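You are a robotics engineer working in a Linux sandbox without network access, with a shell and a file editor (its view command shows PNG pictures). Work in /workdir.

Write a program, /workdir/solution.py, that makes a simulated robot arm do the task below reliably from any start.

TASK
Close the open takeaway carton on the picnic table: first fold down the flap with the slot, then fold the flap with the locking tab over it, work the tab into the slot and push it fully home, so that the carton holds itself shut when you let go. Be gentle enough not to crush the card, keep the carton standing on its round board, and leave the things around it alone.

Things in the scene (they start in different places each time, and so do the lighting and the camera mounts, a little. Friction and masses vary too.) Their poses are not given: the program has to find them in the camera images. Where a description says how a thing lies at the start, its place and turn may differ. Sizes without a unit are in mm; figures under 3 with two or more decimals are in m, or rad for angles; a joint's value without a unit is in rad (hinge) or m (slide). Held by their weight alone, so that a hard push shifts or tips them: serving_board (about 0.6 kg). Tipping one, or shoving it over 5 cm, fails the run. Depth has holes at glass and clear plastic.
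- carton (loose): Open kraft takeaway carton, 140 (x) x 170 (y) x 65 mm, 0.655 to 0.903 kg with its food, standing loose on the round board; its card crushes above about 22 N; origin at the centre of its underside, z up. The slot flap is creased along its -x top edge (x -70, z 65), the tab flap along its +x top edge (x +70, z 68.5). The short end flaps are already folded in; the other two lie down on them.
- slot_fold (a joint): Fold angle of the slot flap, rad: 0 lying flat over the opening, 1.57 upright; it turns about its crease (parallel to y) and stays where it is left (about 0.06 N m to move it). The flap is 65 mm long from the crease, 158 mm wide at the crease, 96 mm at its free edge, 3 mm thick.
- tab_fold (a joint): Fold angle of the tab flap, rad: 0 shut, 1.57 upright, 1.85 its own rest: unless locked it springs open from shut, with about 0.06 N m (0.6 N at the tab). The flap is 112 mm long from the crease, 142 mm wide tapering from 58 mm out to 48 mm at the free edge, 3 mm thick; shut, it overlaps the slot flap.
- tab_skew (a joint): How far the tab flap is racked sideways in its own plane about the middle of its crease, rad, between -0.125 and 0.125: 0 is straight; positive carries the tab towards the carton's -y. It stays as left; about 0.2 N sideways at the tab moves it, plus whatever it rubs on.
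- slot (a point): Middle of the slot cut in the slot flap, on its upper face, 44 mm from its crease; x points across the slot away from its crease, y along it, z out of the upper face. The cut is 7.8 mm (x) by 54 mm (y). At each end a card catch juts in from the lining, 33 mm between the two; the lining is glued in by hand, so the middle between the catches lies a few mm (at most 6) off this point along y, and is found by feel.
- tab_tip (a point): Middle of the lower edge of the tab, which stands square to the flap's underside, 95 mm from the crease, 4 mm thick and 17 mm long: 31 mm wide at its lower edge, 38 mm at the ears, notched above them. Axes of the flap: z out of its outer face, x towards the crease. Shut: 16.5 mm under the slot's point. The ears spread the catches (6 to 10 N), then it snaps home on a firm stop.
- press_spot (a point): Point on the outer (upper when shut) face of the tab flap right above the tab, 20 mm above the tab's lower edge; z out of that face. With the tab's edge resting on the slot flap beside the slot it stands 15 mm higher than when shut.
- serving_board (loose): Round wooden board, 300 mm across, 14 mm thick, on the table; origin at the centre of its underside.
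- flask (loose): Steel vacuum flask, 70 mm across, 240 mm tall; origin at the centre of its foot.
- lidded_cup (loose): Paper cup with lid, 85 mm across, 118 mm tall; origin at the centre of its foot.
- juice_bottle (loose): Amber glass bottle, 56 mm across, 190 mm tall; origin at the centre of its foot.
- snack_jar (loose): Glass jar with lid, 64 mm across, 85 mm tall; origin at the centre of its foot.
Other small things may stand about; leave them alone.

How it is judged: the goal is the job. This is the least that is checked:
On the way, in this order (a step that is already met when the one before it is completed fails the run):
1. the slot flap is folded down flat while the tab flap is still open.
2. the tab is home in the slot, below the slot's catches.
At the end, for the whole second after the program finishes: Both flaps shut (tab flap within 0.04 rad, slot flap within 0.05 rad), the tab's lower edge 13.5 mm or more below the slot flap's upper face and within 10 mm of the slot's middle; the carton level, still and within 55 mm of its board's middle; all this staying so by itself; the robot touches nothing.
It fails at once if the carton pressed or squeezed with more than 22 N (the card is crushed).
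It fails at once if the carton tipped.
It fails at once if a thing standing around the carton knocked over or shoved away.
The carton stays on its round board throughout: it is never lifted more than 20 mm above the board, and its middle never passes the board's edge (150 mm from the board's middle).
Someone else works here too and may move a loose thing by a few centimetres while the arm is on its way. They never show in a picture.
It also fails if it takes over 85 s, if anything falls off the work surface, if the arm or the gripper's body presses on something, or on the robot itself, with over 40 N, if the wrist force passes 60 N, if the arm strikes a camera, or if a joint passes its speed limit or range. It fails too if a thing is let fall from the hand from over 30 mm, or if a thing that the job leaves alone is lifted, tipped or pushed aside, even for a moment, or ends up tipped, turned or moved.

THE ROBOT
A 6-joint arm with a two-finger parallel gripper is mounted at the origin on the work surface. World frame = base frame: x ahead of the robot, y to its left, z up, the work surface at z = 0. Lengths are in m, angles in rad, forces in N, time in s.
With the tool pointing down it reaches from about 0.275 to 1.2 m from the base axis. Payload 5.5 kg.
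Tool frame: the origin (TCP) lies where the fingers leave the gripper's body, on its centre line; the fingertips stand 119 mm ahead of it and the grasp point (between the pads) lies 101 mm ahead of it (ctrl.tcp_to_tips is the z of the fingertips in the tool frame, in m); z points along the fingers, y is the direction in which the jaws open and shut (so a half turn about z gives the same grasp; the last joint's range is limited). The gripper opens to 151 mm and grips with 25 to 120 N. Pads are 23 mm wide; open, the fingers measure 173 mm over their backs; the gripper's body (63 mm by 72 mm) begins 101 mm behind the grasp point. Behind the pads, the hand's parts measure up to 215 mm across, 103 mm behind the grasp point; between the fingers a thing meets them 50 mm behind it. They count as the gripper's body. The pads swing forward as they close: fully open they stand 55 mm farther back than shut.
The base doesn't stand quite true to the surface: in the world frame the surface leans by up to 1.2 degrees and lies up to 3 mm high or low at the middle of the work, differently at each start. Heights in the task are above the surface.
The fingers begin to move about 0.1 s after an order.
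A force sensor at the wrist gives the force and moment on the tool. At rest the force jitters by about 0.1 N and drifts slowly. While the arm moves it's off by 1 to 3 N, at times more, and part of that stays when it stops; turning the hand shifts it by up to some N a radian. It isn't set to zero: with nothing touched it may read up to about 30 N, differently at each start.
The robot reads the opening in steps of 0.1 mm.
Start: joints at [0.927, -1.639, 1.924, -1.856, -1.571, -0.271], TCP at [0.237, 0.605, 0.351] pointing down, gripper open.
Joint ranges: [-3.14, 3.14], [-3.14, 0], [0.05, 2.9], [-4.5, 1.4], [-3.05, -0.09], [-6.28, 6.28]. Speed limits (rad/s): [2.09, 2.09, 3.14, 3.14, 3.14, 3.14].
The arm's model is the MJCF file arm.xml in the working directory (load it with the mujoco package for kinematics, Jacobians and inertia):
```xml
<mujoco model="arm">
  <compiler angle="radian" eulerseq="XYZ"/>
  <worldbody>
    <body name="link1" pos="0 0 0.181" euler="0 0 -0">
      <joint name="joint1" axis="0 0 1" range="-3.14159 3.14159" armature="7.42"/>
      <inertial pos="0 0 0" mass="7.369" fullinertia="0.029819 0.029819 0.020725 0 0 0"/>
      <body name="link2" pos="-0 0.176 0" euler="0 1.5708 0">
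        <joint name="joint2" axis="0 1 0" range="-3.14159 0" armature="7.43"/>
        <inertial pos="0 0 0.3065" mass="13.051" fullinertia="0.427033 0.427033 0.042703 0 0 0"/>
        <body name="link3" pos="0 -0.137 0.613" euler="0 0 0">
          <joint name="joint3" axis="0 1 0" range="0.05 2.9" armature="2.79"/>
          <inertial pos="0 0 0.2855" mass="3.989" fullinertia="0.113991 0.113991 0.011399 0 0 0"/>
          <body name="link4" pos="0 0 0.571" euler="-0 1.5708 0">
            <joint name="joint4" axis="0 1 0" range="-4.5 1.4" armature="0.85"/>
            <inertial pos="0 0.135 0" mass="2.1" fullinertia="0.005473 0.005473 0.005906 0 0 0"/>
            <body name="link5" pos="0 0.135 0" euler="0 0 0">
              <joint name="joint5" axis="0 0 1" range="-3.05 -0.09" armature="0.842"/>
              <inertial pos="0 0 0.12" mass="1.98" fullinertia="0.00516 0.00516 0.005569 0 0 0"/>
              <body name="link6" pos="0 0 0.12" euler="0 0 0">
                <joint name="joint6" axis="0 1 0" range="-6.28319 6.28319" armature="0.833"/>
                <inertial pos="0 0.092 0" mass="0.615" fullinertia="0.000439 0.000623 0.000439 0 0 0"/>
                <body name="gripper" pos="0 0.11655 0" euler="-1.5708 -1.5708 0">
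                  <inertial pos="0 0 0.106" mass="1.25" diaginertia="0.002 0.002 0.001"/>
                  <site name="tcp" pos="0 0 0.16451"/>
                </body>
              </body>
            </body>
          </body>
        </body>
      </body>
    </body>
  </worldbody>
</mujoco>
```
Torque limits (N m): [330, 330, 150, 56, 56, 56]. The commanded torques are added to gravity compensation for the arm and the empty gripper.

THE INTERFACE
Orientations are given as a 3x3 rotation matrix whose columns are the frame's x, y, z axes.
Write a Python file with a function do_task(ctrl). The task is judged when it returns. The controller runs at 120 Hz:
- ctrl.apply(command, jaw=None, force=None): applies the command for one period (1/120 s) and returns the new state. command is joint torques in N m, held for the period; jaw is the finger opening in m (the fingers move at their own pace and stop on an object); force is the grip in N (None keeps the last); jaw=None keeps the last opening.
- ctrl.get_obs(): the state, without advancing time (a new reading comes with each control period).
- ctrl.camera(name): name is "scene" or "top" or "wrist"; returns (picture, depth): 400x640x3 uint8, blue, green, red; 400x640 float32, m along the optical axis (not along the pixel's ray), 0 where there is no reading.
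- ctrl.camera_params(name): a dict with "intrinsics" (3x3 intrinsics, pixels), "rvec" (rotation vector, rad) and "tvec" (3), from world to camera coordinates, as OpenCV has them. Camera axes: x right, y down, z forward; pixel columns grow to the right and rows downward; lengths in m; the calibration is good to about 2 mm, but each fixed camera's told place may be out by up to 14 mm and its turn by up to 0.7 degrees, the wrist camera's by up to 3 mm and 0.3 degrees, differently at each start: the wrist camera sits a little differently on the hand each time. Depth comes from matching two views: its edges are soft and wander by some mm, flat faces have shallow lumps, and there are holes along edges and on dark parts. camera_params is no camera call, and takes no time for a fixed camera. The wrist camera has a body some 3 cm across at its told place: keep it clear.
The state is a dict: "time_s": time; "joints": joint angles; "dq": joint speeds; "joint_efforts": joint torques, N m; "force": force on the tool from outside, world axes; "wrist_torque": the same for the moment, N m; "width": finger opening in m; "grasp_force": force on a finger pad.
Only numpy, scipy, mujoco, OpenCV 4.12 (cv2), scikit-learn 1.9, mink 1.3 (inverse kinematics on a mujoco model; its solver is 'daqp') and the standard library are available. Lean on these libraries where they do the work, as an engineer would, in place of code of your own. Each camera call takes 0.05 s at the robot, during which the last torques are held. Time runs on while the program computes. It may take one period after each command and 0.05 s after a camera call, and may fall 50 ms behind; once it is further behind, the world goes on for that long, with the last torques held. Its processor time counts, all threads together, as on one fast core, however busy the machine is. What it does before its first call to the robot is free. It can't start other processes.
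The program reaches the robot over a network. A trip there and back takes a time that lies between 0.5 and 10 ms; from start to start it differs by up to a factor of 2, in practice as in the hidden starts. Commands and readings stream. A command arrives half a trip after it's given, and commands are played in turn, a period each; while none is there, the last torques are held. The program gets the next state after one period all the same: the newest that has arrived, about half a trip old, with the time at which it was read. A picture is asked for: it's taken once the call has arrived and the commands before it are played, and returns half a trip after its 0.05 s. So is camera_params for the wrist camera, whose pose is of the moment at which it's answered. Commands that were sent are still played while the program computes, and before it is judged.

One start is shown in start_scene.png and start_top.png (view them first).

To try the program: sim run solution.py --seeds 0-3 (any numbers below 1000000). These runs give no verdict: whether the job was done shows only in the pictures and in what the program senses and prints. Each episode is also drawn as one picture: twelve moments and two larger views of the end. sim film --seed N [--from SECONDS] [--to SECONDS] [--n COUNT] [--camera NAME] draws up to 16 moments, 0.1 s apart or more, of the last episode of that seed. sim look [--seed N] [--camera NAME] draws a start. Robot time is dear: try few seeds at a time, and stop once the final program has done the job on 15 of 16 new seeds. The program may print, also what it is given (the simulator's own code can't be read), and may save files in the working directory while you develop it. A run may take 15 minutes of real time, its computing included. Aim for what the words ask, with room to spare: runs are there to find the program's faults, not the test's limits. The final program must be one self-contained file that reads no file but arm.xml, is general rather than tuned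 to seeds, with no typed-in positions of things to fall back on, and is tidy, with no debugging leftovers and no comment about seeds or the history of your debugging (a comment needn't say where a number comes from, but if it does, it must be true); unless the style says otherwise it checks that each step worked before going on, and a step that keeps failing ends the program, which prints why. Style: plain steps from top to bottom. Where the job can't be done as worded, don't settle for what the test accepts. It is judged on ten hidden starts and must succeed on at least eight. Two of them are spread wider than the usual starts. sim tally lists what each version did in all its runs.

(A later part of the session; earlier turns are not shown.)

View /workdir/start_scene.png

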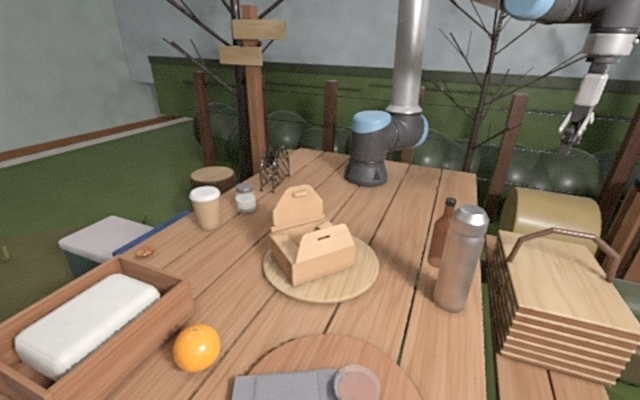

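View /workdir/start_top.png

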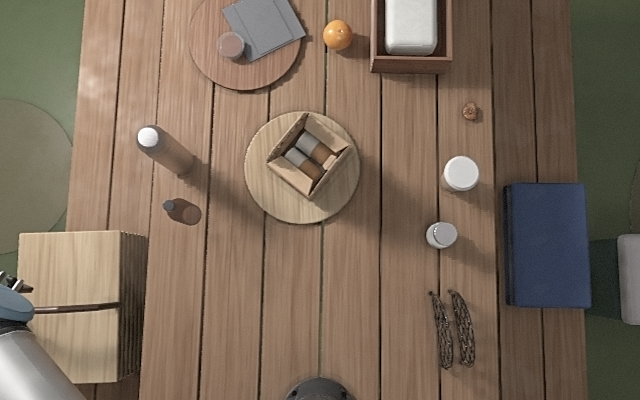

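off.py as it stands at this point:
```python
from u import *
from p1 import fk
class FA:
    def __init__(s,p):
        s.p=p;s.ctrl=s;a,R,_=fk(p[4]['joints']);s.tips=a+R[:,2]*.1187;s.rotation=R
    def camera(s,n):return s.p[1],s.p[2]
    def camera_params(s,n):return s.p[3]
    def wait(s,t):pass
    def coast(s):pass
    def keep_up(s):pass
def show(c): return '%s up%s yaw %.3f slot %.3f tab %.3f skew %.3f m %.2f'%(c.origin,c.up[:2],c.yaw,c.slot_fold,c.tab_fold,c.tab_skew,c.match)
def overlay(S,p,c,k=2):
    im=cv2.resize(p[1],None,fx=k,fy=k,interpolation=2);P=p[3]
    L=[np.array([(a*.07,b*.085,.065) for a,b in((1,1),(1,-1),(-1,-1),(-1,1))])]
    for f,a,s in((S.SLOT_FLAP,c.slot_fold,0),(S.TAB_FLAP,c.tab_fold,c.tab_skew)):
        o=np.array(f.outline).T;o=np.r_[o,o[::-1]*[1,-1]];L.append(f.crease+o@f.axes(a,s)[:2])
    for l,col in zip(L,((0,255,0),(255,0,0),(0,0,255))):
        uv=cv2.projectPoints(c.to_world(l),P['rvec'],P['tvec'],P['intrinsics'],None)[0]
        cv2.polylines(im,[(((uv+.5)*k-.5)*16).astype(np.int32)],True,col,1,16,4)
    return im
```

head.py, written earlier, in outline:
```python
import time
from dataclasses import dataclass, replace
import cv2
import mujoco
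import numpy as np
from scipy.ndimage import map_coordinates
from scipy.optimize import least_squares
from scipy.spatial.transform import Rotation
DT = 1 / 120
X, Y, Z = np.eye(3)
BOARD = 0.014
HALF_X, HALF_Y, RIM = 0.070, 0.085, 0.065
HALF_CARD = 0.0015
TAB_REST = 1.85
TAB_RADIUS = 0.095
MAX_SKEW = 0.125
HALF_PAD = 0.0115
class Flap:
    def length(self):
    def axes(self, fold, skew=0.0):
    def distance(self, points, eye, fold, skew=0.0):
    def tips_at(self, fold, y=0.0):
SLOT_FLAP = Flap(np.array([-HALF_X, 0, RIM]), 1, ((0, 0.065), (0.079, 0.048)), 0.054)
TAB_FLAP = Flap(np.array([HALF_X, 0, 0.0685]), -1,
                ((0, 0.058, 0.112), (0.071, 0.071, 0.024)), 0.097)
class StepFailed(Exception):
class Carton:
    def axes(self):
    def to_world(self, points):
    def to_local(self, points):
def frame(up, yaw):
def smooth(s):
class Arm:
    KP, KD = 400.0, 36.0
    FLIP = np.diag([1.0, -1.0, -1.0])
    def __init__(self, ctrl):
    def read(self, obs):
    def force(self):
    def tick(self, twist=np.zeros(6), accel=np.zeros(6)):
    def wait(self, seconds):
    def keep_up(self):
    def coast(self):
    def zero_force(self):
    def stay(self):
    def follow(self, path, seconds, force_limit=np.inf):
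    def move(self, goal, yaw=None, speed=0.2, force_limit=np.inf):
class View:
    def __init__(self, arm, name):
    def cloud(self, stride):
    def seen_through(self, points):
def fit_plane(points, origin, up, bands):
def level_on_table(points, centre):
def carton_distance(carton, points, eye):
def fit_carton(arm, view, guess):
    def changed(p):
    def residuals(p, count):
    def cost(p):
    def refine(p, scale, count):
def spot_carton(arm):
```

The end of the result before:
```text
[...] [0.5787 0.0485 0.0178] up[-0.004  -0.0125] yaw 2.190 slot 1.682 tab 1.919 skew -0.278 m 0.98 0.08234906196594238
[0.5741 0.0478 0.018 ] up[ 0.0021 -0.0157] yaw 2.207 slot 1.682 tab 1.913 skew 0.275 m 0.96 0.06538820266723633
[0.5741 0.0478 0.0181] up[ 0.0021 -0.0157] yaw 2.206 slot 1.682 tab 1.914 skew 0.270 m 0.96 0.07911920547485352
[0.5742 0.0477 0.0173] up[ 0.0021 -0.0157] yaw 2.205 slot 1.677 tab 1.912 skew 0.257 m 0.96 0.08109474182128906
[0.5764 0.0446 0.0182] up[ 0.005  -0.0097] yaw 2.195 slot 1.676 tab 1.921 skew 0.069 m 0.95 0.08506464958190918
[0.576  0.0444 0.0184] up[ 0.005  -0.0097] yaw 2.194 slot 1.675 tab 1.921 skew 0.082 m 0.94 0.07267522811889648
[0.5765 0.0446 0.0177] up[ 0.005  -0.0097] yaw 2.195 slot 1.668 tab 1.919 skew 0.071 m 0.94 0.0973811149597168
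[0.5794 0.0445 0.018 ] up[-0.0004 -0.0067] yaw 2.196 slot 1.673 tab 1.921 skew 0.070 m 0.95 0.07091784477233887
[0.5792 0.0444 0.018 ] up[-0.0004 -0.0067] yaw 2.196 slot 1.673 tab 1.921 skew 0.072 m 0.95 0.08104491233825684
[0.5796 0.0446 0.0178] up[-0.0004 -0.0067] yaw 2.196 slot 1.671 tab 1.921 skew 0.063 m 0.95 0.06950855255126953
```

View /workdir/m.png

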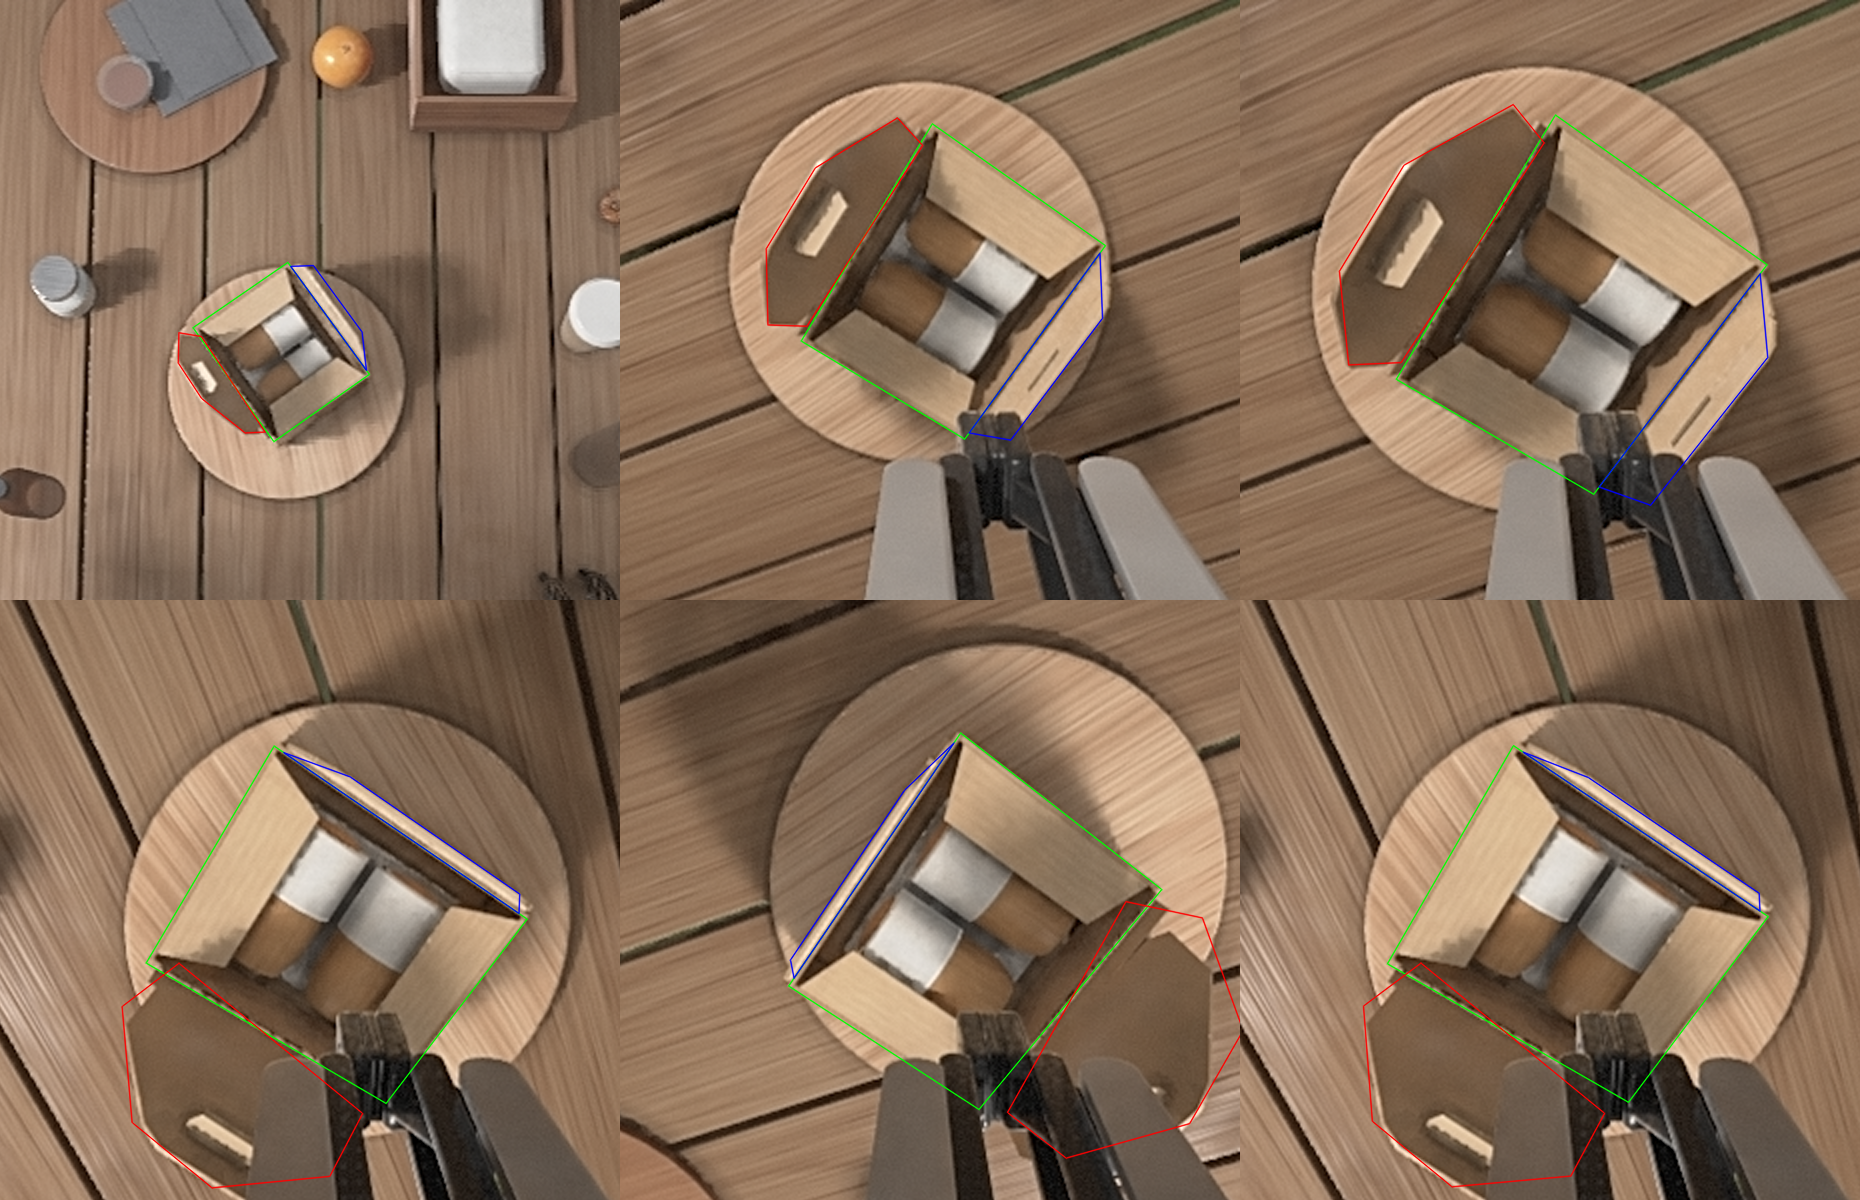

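```bash
cd /workdir; cat > tail0.py <<'E'

def look(arm, guess):
    view = View(arm, "wrist")
    origin, up = level_on_table(view.cloud(4), guess.origin)
    return fit_carton(arm, view, replace(guess, origin=origin, up=up))

def survey(arm,c):
    arm.move(c.to_world(np.array([-0.07,-0.02,0.27])),c.yaw,speed=0.3)
    return look(arm,c)

def fold(arm,c,flap,a0,a1,y0,y1,T):
    arm.follow(lambda s: np.r_[c.to_world(flap.tips_at(a0+s*(a1-a0),y0+(y1-y0)*smooth(2*s-1))),arm.yaw],T,6)

def touch(arm,F,v,dist):
    for i in range(int(dist/v/DT)):
        arm.goal=arm.goal-arm.up*v*DT; arm.tick(np.r_[-arm.up*v,0,0,0])
        if arm.force@arm.up>F: return

def do_task(ctrl):
    arm=Arm(ctrl)
    c=spot_carton(arm)
    arm.move(np.r_[arm.goal[:2],0.35])
    arm.move(c.to_world(np.array([-0.07,-0.02,0.31])),c.yaw,speed=0.3)
    c=look(arm,c); arm.up=c.up
    c=survey(arm,c)
    a=c.slot_fold+0.3
    p=SLOT_FLAP.tips_at(a)
    arm.move(c.to_world(p+0.04*Z),c.yaw); look(arm,c); arm.zero_force()
    arm.move(c.to_world(p),speed=.06,force_limit=5)
    fold(arm,c,SLOT_FLAP,a,0.1,0,0,3)
    touch(arm,4,.008,.015); print('slot',c.to_local(arm.tips),arm.time)
    arm.move(arm.goal+.08*arm.up); look(arm,c)
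    c=survey(arm,c)
    a=c.tab_fold+.15; y=-c.tab_skew*.097
    p=TAB_FLAP.tips_at(a,y)
    arm.move(c.to_world(p+.05*Z),c.yaw); look(arm,c); arm.zero_force()
    arm.move(c.to_world(p),speed=.06,force_limit=5)
    y1=np.sign(y)*.007
    fold(arm,c,TAB_FLAP,a,.24,y,y1,4)
    look(arm,replace(c,tab_fold=.24))
    touch(arm,2.2,.006,.03); print('tab',c.to_local(arm.tips),arm.time)
    arm.load=(2.5,150); arm.wait(.5)
    look(arm,replace(c,tab_fold=.15))
    arm.move(arm.goal-2*y1*c.axes[:,1],speed=.003,force_limit=8)
    print('tab',c.to_local(arm.tips),arm.time)
    look(arm,replace(c,tab_fold=.15))
    arm.move(arm.goal+2*y1*c.axes[:,1],speed=.003,force_limit=8)
    look(arm,replace(c,tab_fold=.15))
    L=np.array([c.to_local(l[1]) for l in LOG[-1300:]]); yb=L[L[:,2].argmin(),1]
    arm.move(arm.goal+(yb-y1)*c.axes[:,1],speed=.005,force_limit=8)
    arm.stay()
    touch(arm,14,.005,.025); print('tab',c.to_local(arm.tips),arm.time)
    arm.move(arm.goal+.05*arm.up,speed=.06)
    survey(arm,c)
E
cat > dbg.py <<'E'


# ---- development logging
import pickle as _pk, traceback as _tb
LOG=[];PICS=[];FITS=[]
_tick=Arm.tick
def _t(self,*a,**k):
    _tick(self,*a,**k); LOG.append((self.time,self.tips,self.goal.copy(),self.force,self.load[0] if self.load else 0))
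Arm.tick=_t
_name='look'
def _wrap(f):
    def g(arm,*a,**k):
        c=f(arm,*a,**k); FITS.append((len(PICS)-1,dict(c.__dict__)))
        print('  t=%.1f fit %s yaw %.3f slot %.3f tab %.3f skew %.3f m %.2f'%(arm.time,np.round(c.origin*1e3,1),c.yaw,c.slot_fold,c.tab_fold,c.tab_skew,c.match)); return c
    return g
look=_wrap(look); spot_carton=_wrap(spot_carton)
class _C:
    def __init__(s,c): s.c=c
    def __getattr__(s,n): return getattr(s.c,n)
    def camera(s,n): s.im=s.c.camera(n); return s.im
    def camera_params(s,n):
        P=s.c.camera_params(n); PICS.append((n,*s.im,P,s.c.get_obs())); return P
_do=do_task
def do_task(ctrl):
    try: _do(_C(ctrl))
    except Exception: print(_tb.format_exc())
    tag='%06d'%(abs(np.ravel(PICS[0][3]['tvec'])[0])*1e9%1e6); print('log',tag)
    _pk.dump((LOG,PICS,FITS),open('d/%s.pkl'%tag,'wb'))
E
cat > an.py <<'E'
from off import *
import head as S,sys,glob,os
f='d/%s.pkl'%sys.argv[1] if sys.argv[1]!='-' else max(glob.glob('d/*.pkl'),key=os.path.getmtime)
LOG,P,F=pickle.load(open(f,'rb'))
ims=[overlay(S,P[i],S.Carton(**c))[:640,320:960] for i,c in F]
while len(ims)%3: ims.append(ims[0]*0)
cv2.imwrite('m.png',np.vstack([np.hstack(ims[i:i+3]) for i in range(0,min(len(ims),12),3)]))
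c=S.Carton(**[c for i,c in F if c['tab_fold']>1.5][-1])
t=np.array([l[0] for l in LOG]);k=(t>float(sys.argv[2]))&(t<float(sys.argv[3]))
p=c.to_local(np.array([l[1] for l in LOG]))[k]*1e3;g=c.to_local(np.array([l[2] for l in LOG]))[k]*1e3;f=(np.array([l[3] for l in LOG])@c.axes)[k]
plot('a.png',t[k],[('x',np.c_[p[:,0],g[:,0]]),('y',np.c_[p[:,1],g[:,1]].clip(-15,15)),('z',np.c_[p[:,2],g[:,2]].clip(0,95)),('Fxy',f[:,:2].clip(-5,5)),('Fz',f[:,2])])
E
cat head.py tail0.py dbg.py > dev.py; sim run dev.py --seeds 1; python an.py - 8 60
```

View /workdir/m.png

View /workdir/a.png

```text
seed 1: ran (38.91 s, 0.07 s of it while the program computed)
  peaks (forces smoothed over 0.04 s; joint_speed as a share of its limit): {'wrist_N': 14.67, 'joint_speed': 0.46}
  printed:
      t=0.3 fit [572.2 154.9   3. ] yaw -0.139 slot 1.367 tab 1.513 skew 0.033 m 0.94
      t=3.6 fit [579.4 136.1  13. ] yaw -0.161 slot 1.617 tab 1.496 skew 0.036 m 0.95
      t=4.4 fit [580.1 136.6  13. ] yaw -0.148 slot 1.619 tab 1.455 skew 0.090 m 0.95
      t=5.6 fit [579.5 135.7  12.7] yaw -0.158 slot 1.603 tab 1.455 skew 0.090 m 0.99
    slot [-2.71722611e-02 -7.76804818e-06  6.69110382e-02] 10.4667
      t=11.4 fit [583.1 136.2  12.9] yaw -0.159 slot 0.031 tab 1.456 skew 0.104 m 0.93
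      t=12.5 fit [579.  136.9  13.1] yaw -0.151 slot 0.033 tab 1.430 skew 0.140 m 0.95
      t=14.0 fit [582.6 137.2  13.4] yaw -0.159 slot 0.044 tab 1.464 skew 0.110 m 0.96
      t=19.6 fit [585.3 135.   13. ] yaw -0.159 slot 0.054 tab 0.240 skew 0.035 m 0.97
    tab [-0.01255371 -0.00701836  0.08710903] 20.625
      t=21.4 fit [586.1 136.   12.8] yaw -0.155 slot 0.325 tab 0.178 skew 0.099 m 0.98
    tab [-0.01218528  0.00575474  0.08307636] 26.425
      t=26.7 fit [585.9 133.3  12.8] yaw -0.158 slot 0.049 tab 0.144 skew -0.106 m 0.98
      t=32.0 fit [586.  135.   12.9] yaw -0.159 slot 0.054 tab 0.137 skew -0.084 m 0.98
    tab [-0.01235802 -0.00505307  0.0700157 ] 35.25
      t=37.5 fit [580.8 136.   13. ] yaw -0.152 slot 0.081 tab 0.034 skew -0.038 m 0.99
    log 010001
seed 1 drawn, picture: /workdir/pics/film_2_1.png
1 run
```

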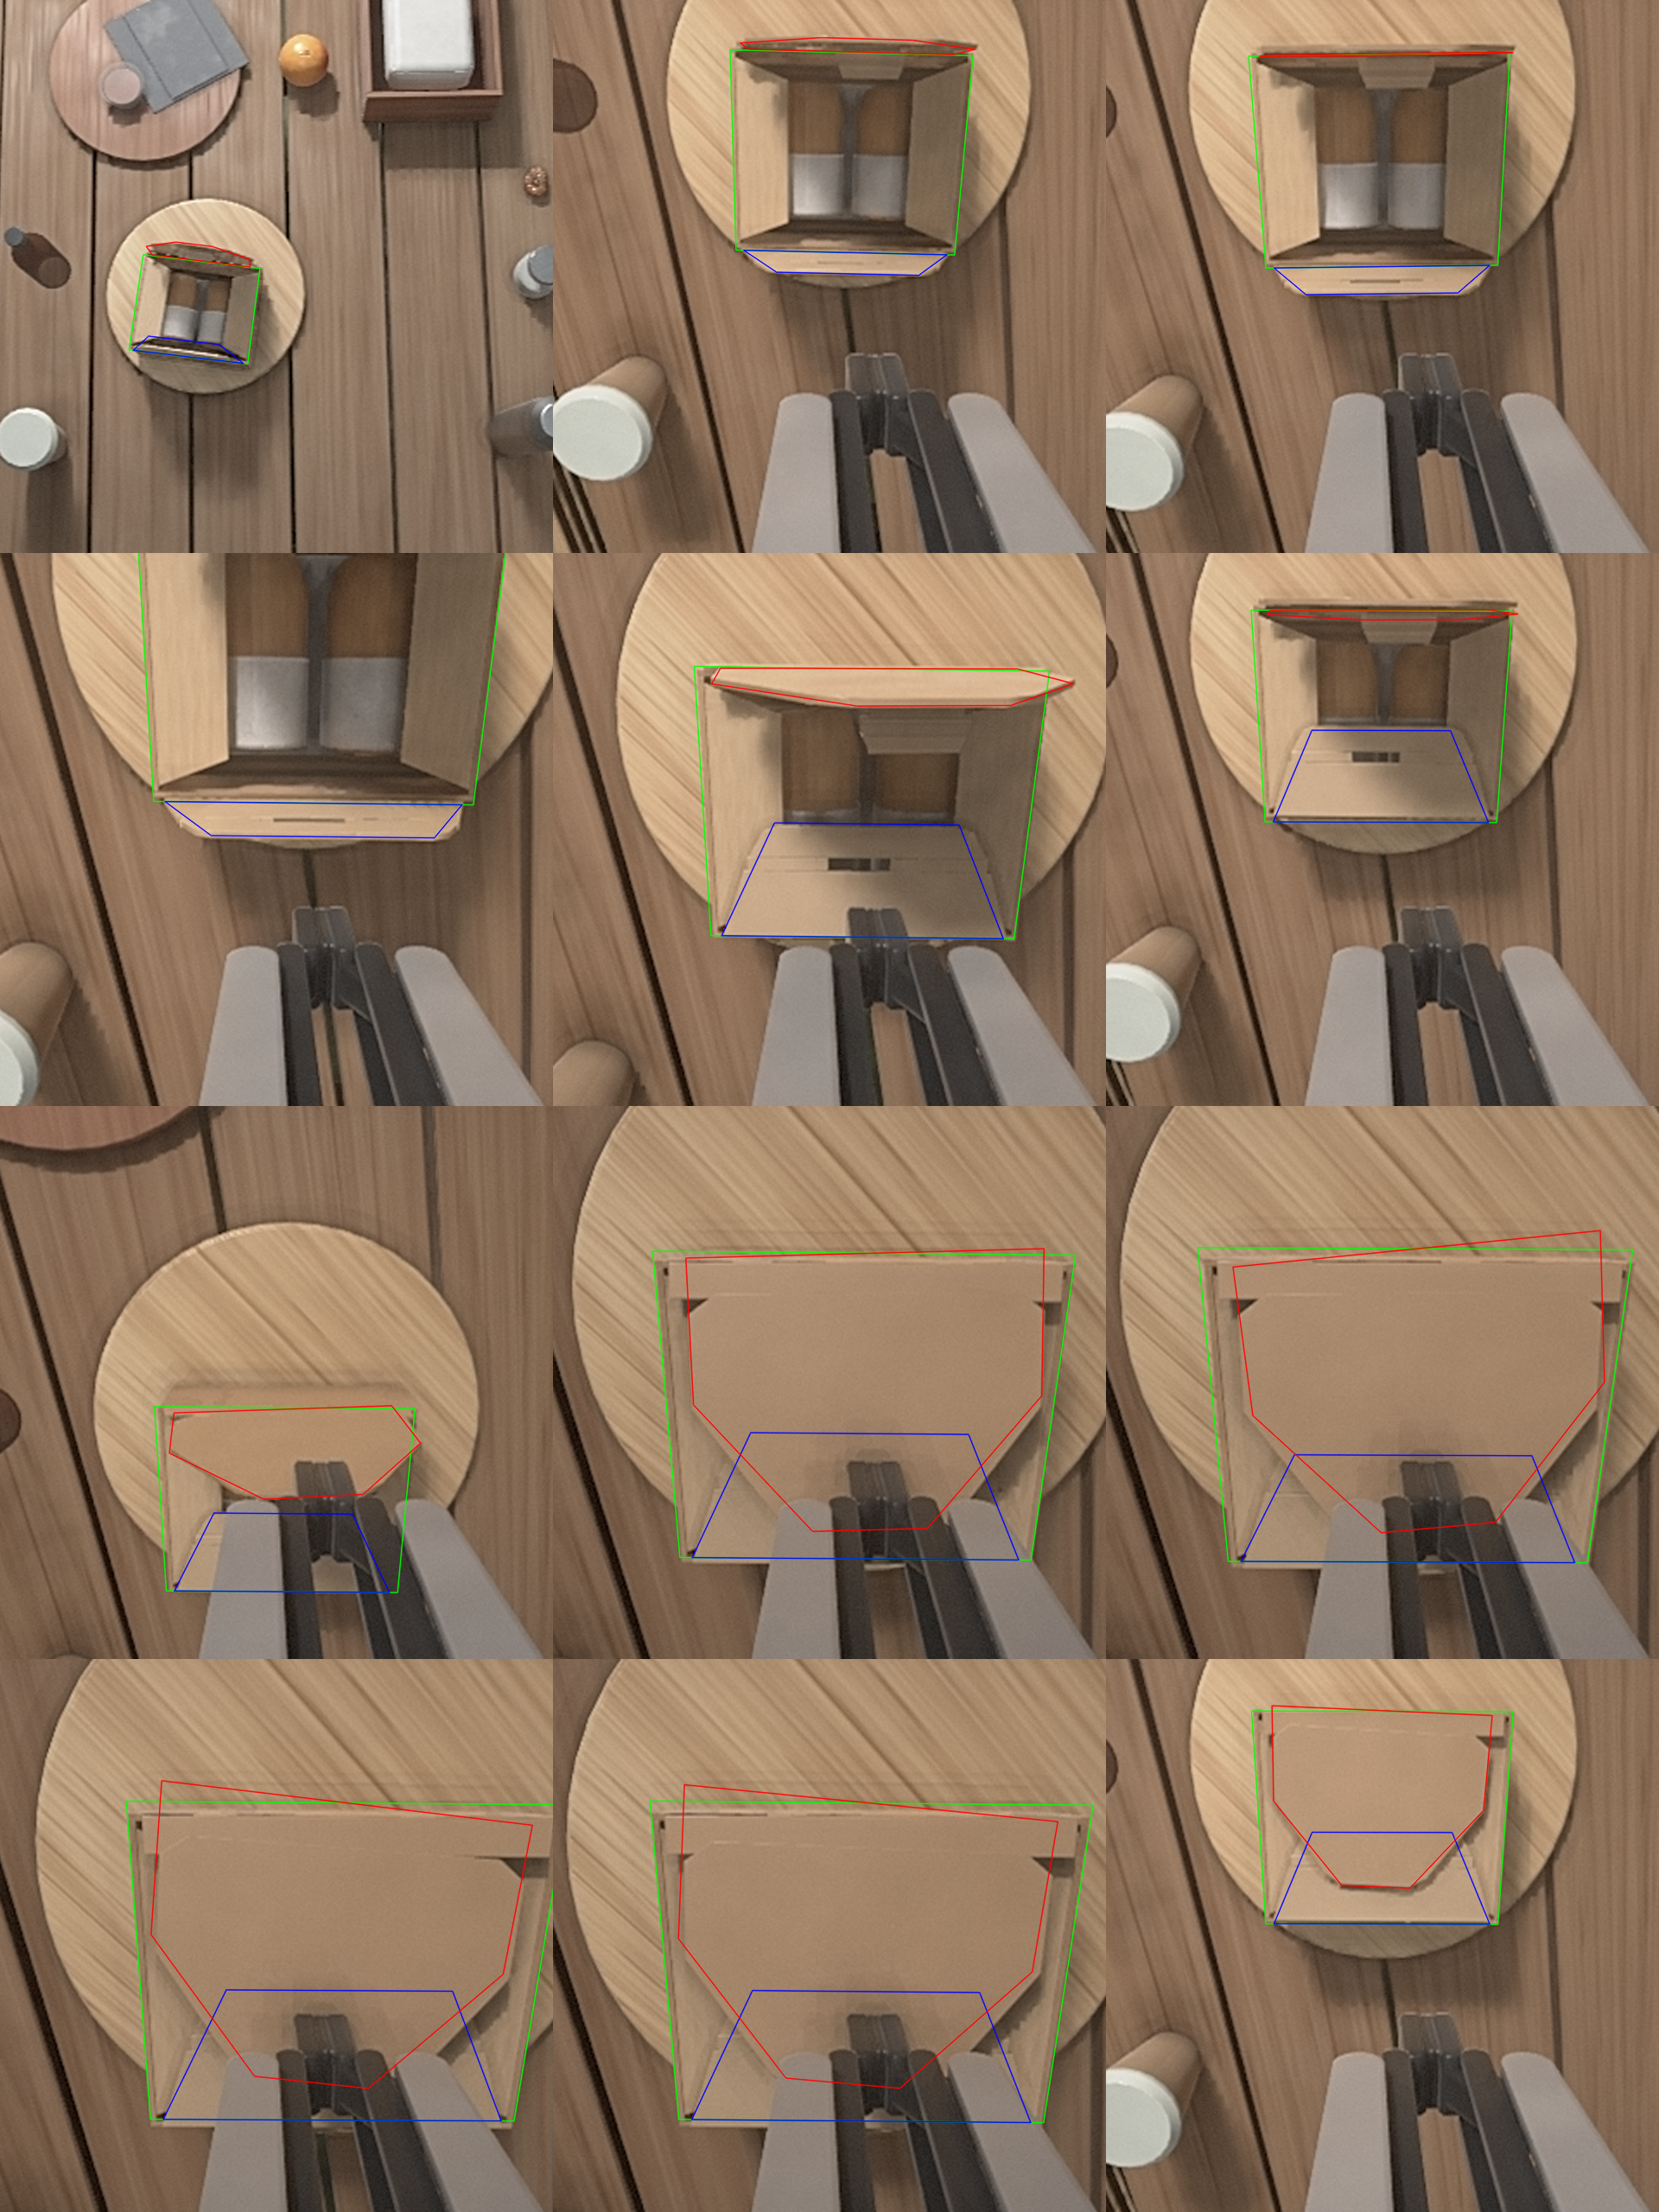

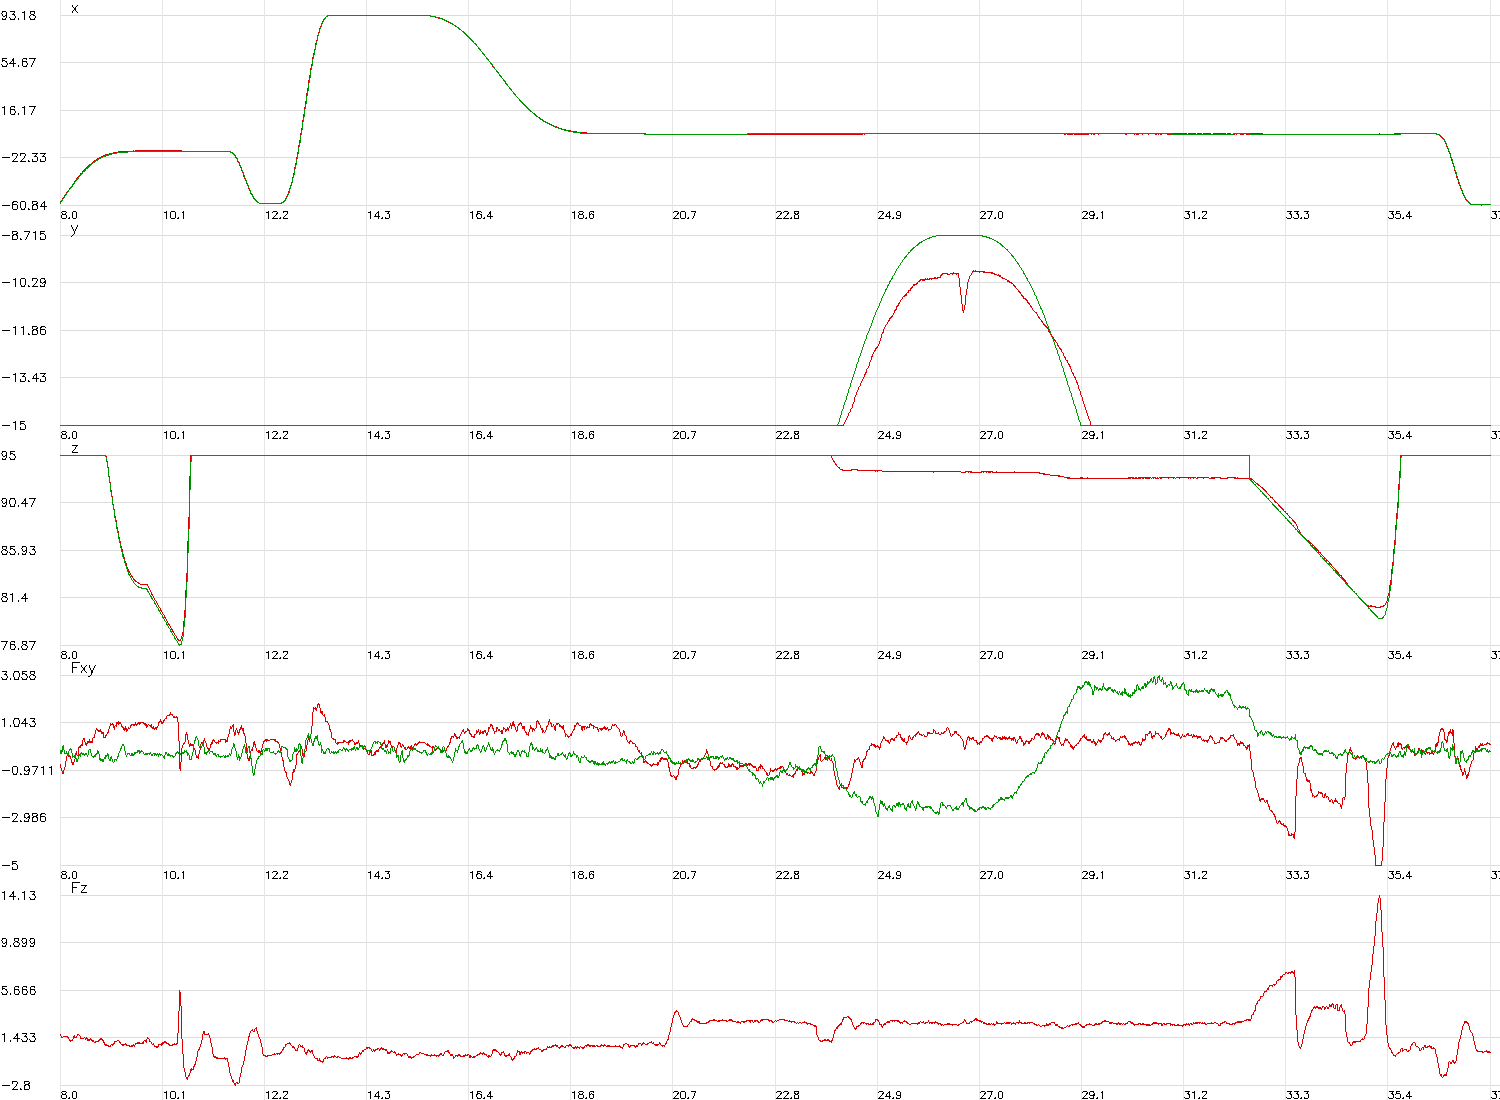

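```bash
cd /workdir; sed -i "s/c\['tab_fold'\]>1.5/c['tab_fold']>1.0/" an.py; python an.py - 18 36; cat > a3.py <<'E'
from off import *
import head as S
LOG,P,F=pickle.load(open('d/010001.pkl','rb'))
out=[]
for i,c in [F[k] for k in (2,5,7,8,10,11)]:
    c=S.Carton(**c);v=S.View(FA(P[i]),'w');L=c.to_local(v.cloud(1));L=L[(abs(L[:,:2])<.1).all(1)]
    k=abs(L[:,1])<.02
    k2=(abs(L[:,1])>.074)&(abs(L[:,1])<.08)&(abs(L[:,0])<.04)
    print('rim',np.median(L[k2,2]),'board',np.median(L[abs(L[:,2])<.004,2]),[round(1e3*np.median(L[k&(abs(L[:,0]-x)<.005),2]),1) for x in np.arange(-.055,.07,.015)])
    out.append(scat(L[:,0],L[:,1],turbo(L[:,2],.055,.1),3200))
cv2.imwrite('m.png',np.vstack([np.hstack(out[:3]),np.hstack(out[3:])]))
E
python a3.py 2>/dev/null | sed 's/np.float64//g'
```

View /workdir/a.png

View /workdir/m.png

```text
rim 0.06450922651829605 board 0.0007979435670301523 [(3.6), (44.0), (47.1), (47.0), (43.5), (44.3), (42.2), (162.9), (146.0)]
rim 0.06448237594884176 board 0.00025413346641916027 [(68.1), (67.7), (57.5), (67.5), (44.9), (45.3), (41.1), (162.5), (166.1)]
rim 0.06477903624626229 board 8.135190338309464e-05 [(nan), (nan), (nan), (89.1), (85.9), (82.2), (78.8), (75.3), (70.5)]
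rim 0.06468968328934066 board 6.301717437540762e-05 [(nan), (nan), (85.9), (84.0), (81.7), (79.0), (76.6), (73.9), (66.7)]
rim 0.06481022366951815 board 9.568429232137114e-05 [(nan), (nan), (82.3), (80.3), (78.9), (76.9), (75.2), (73.3), (67.7)]
rim 0.06441500669647782 board 9.562808558883608e-05 [(68.2), (71.6), (72.4), (72.4), (71.9), (71.7), (72.0), (71.7), (70.8)]
```

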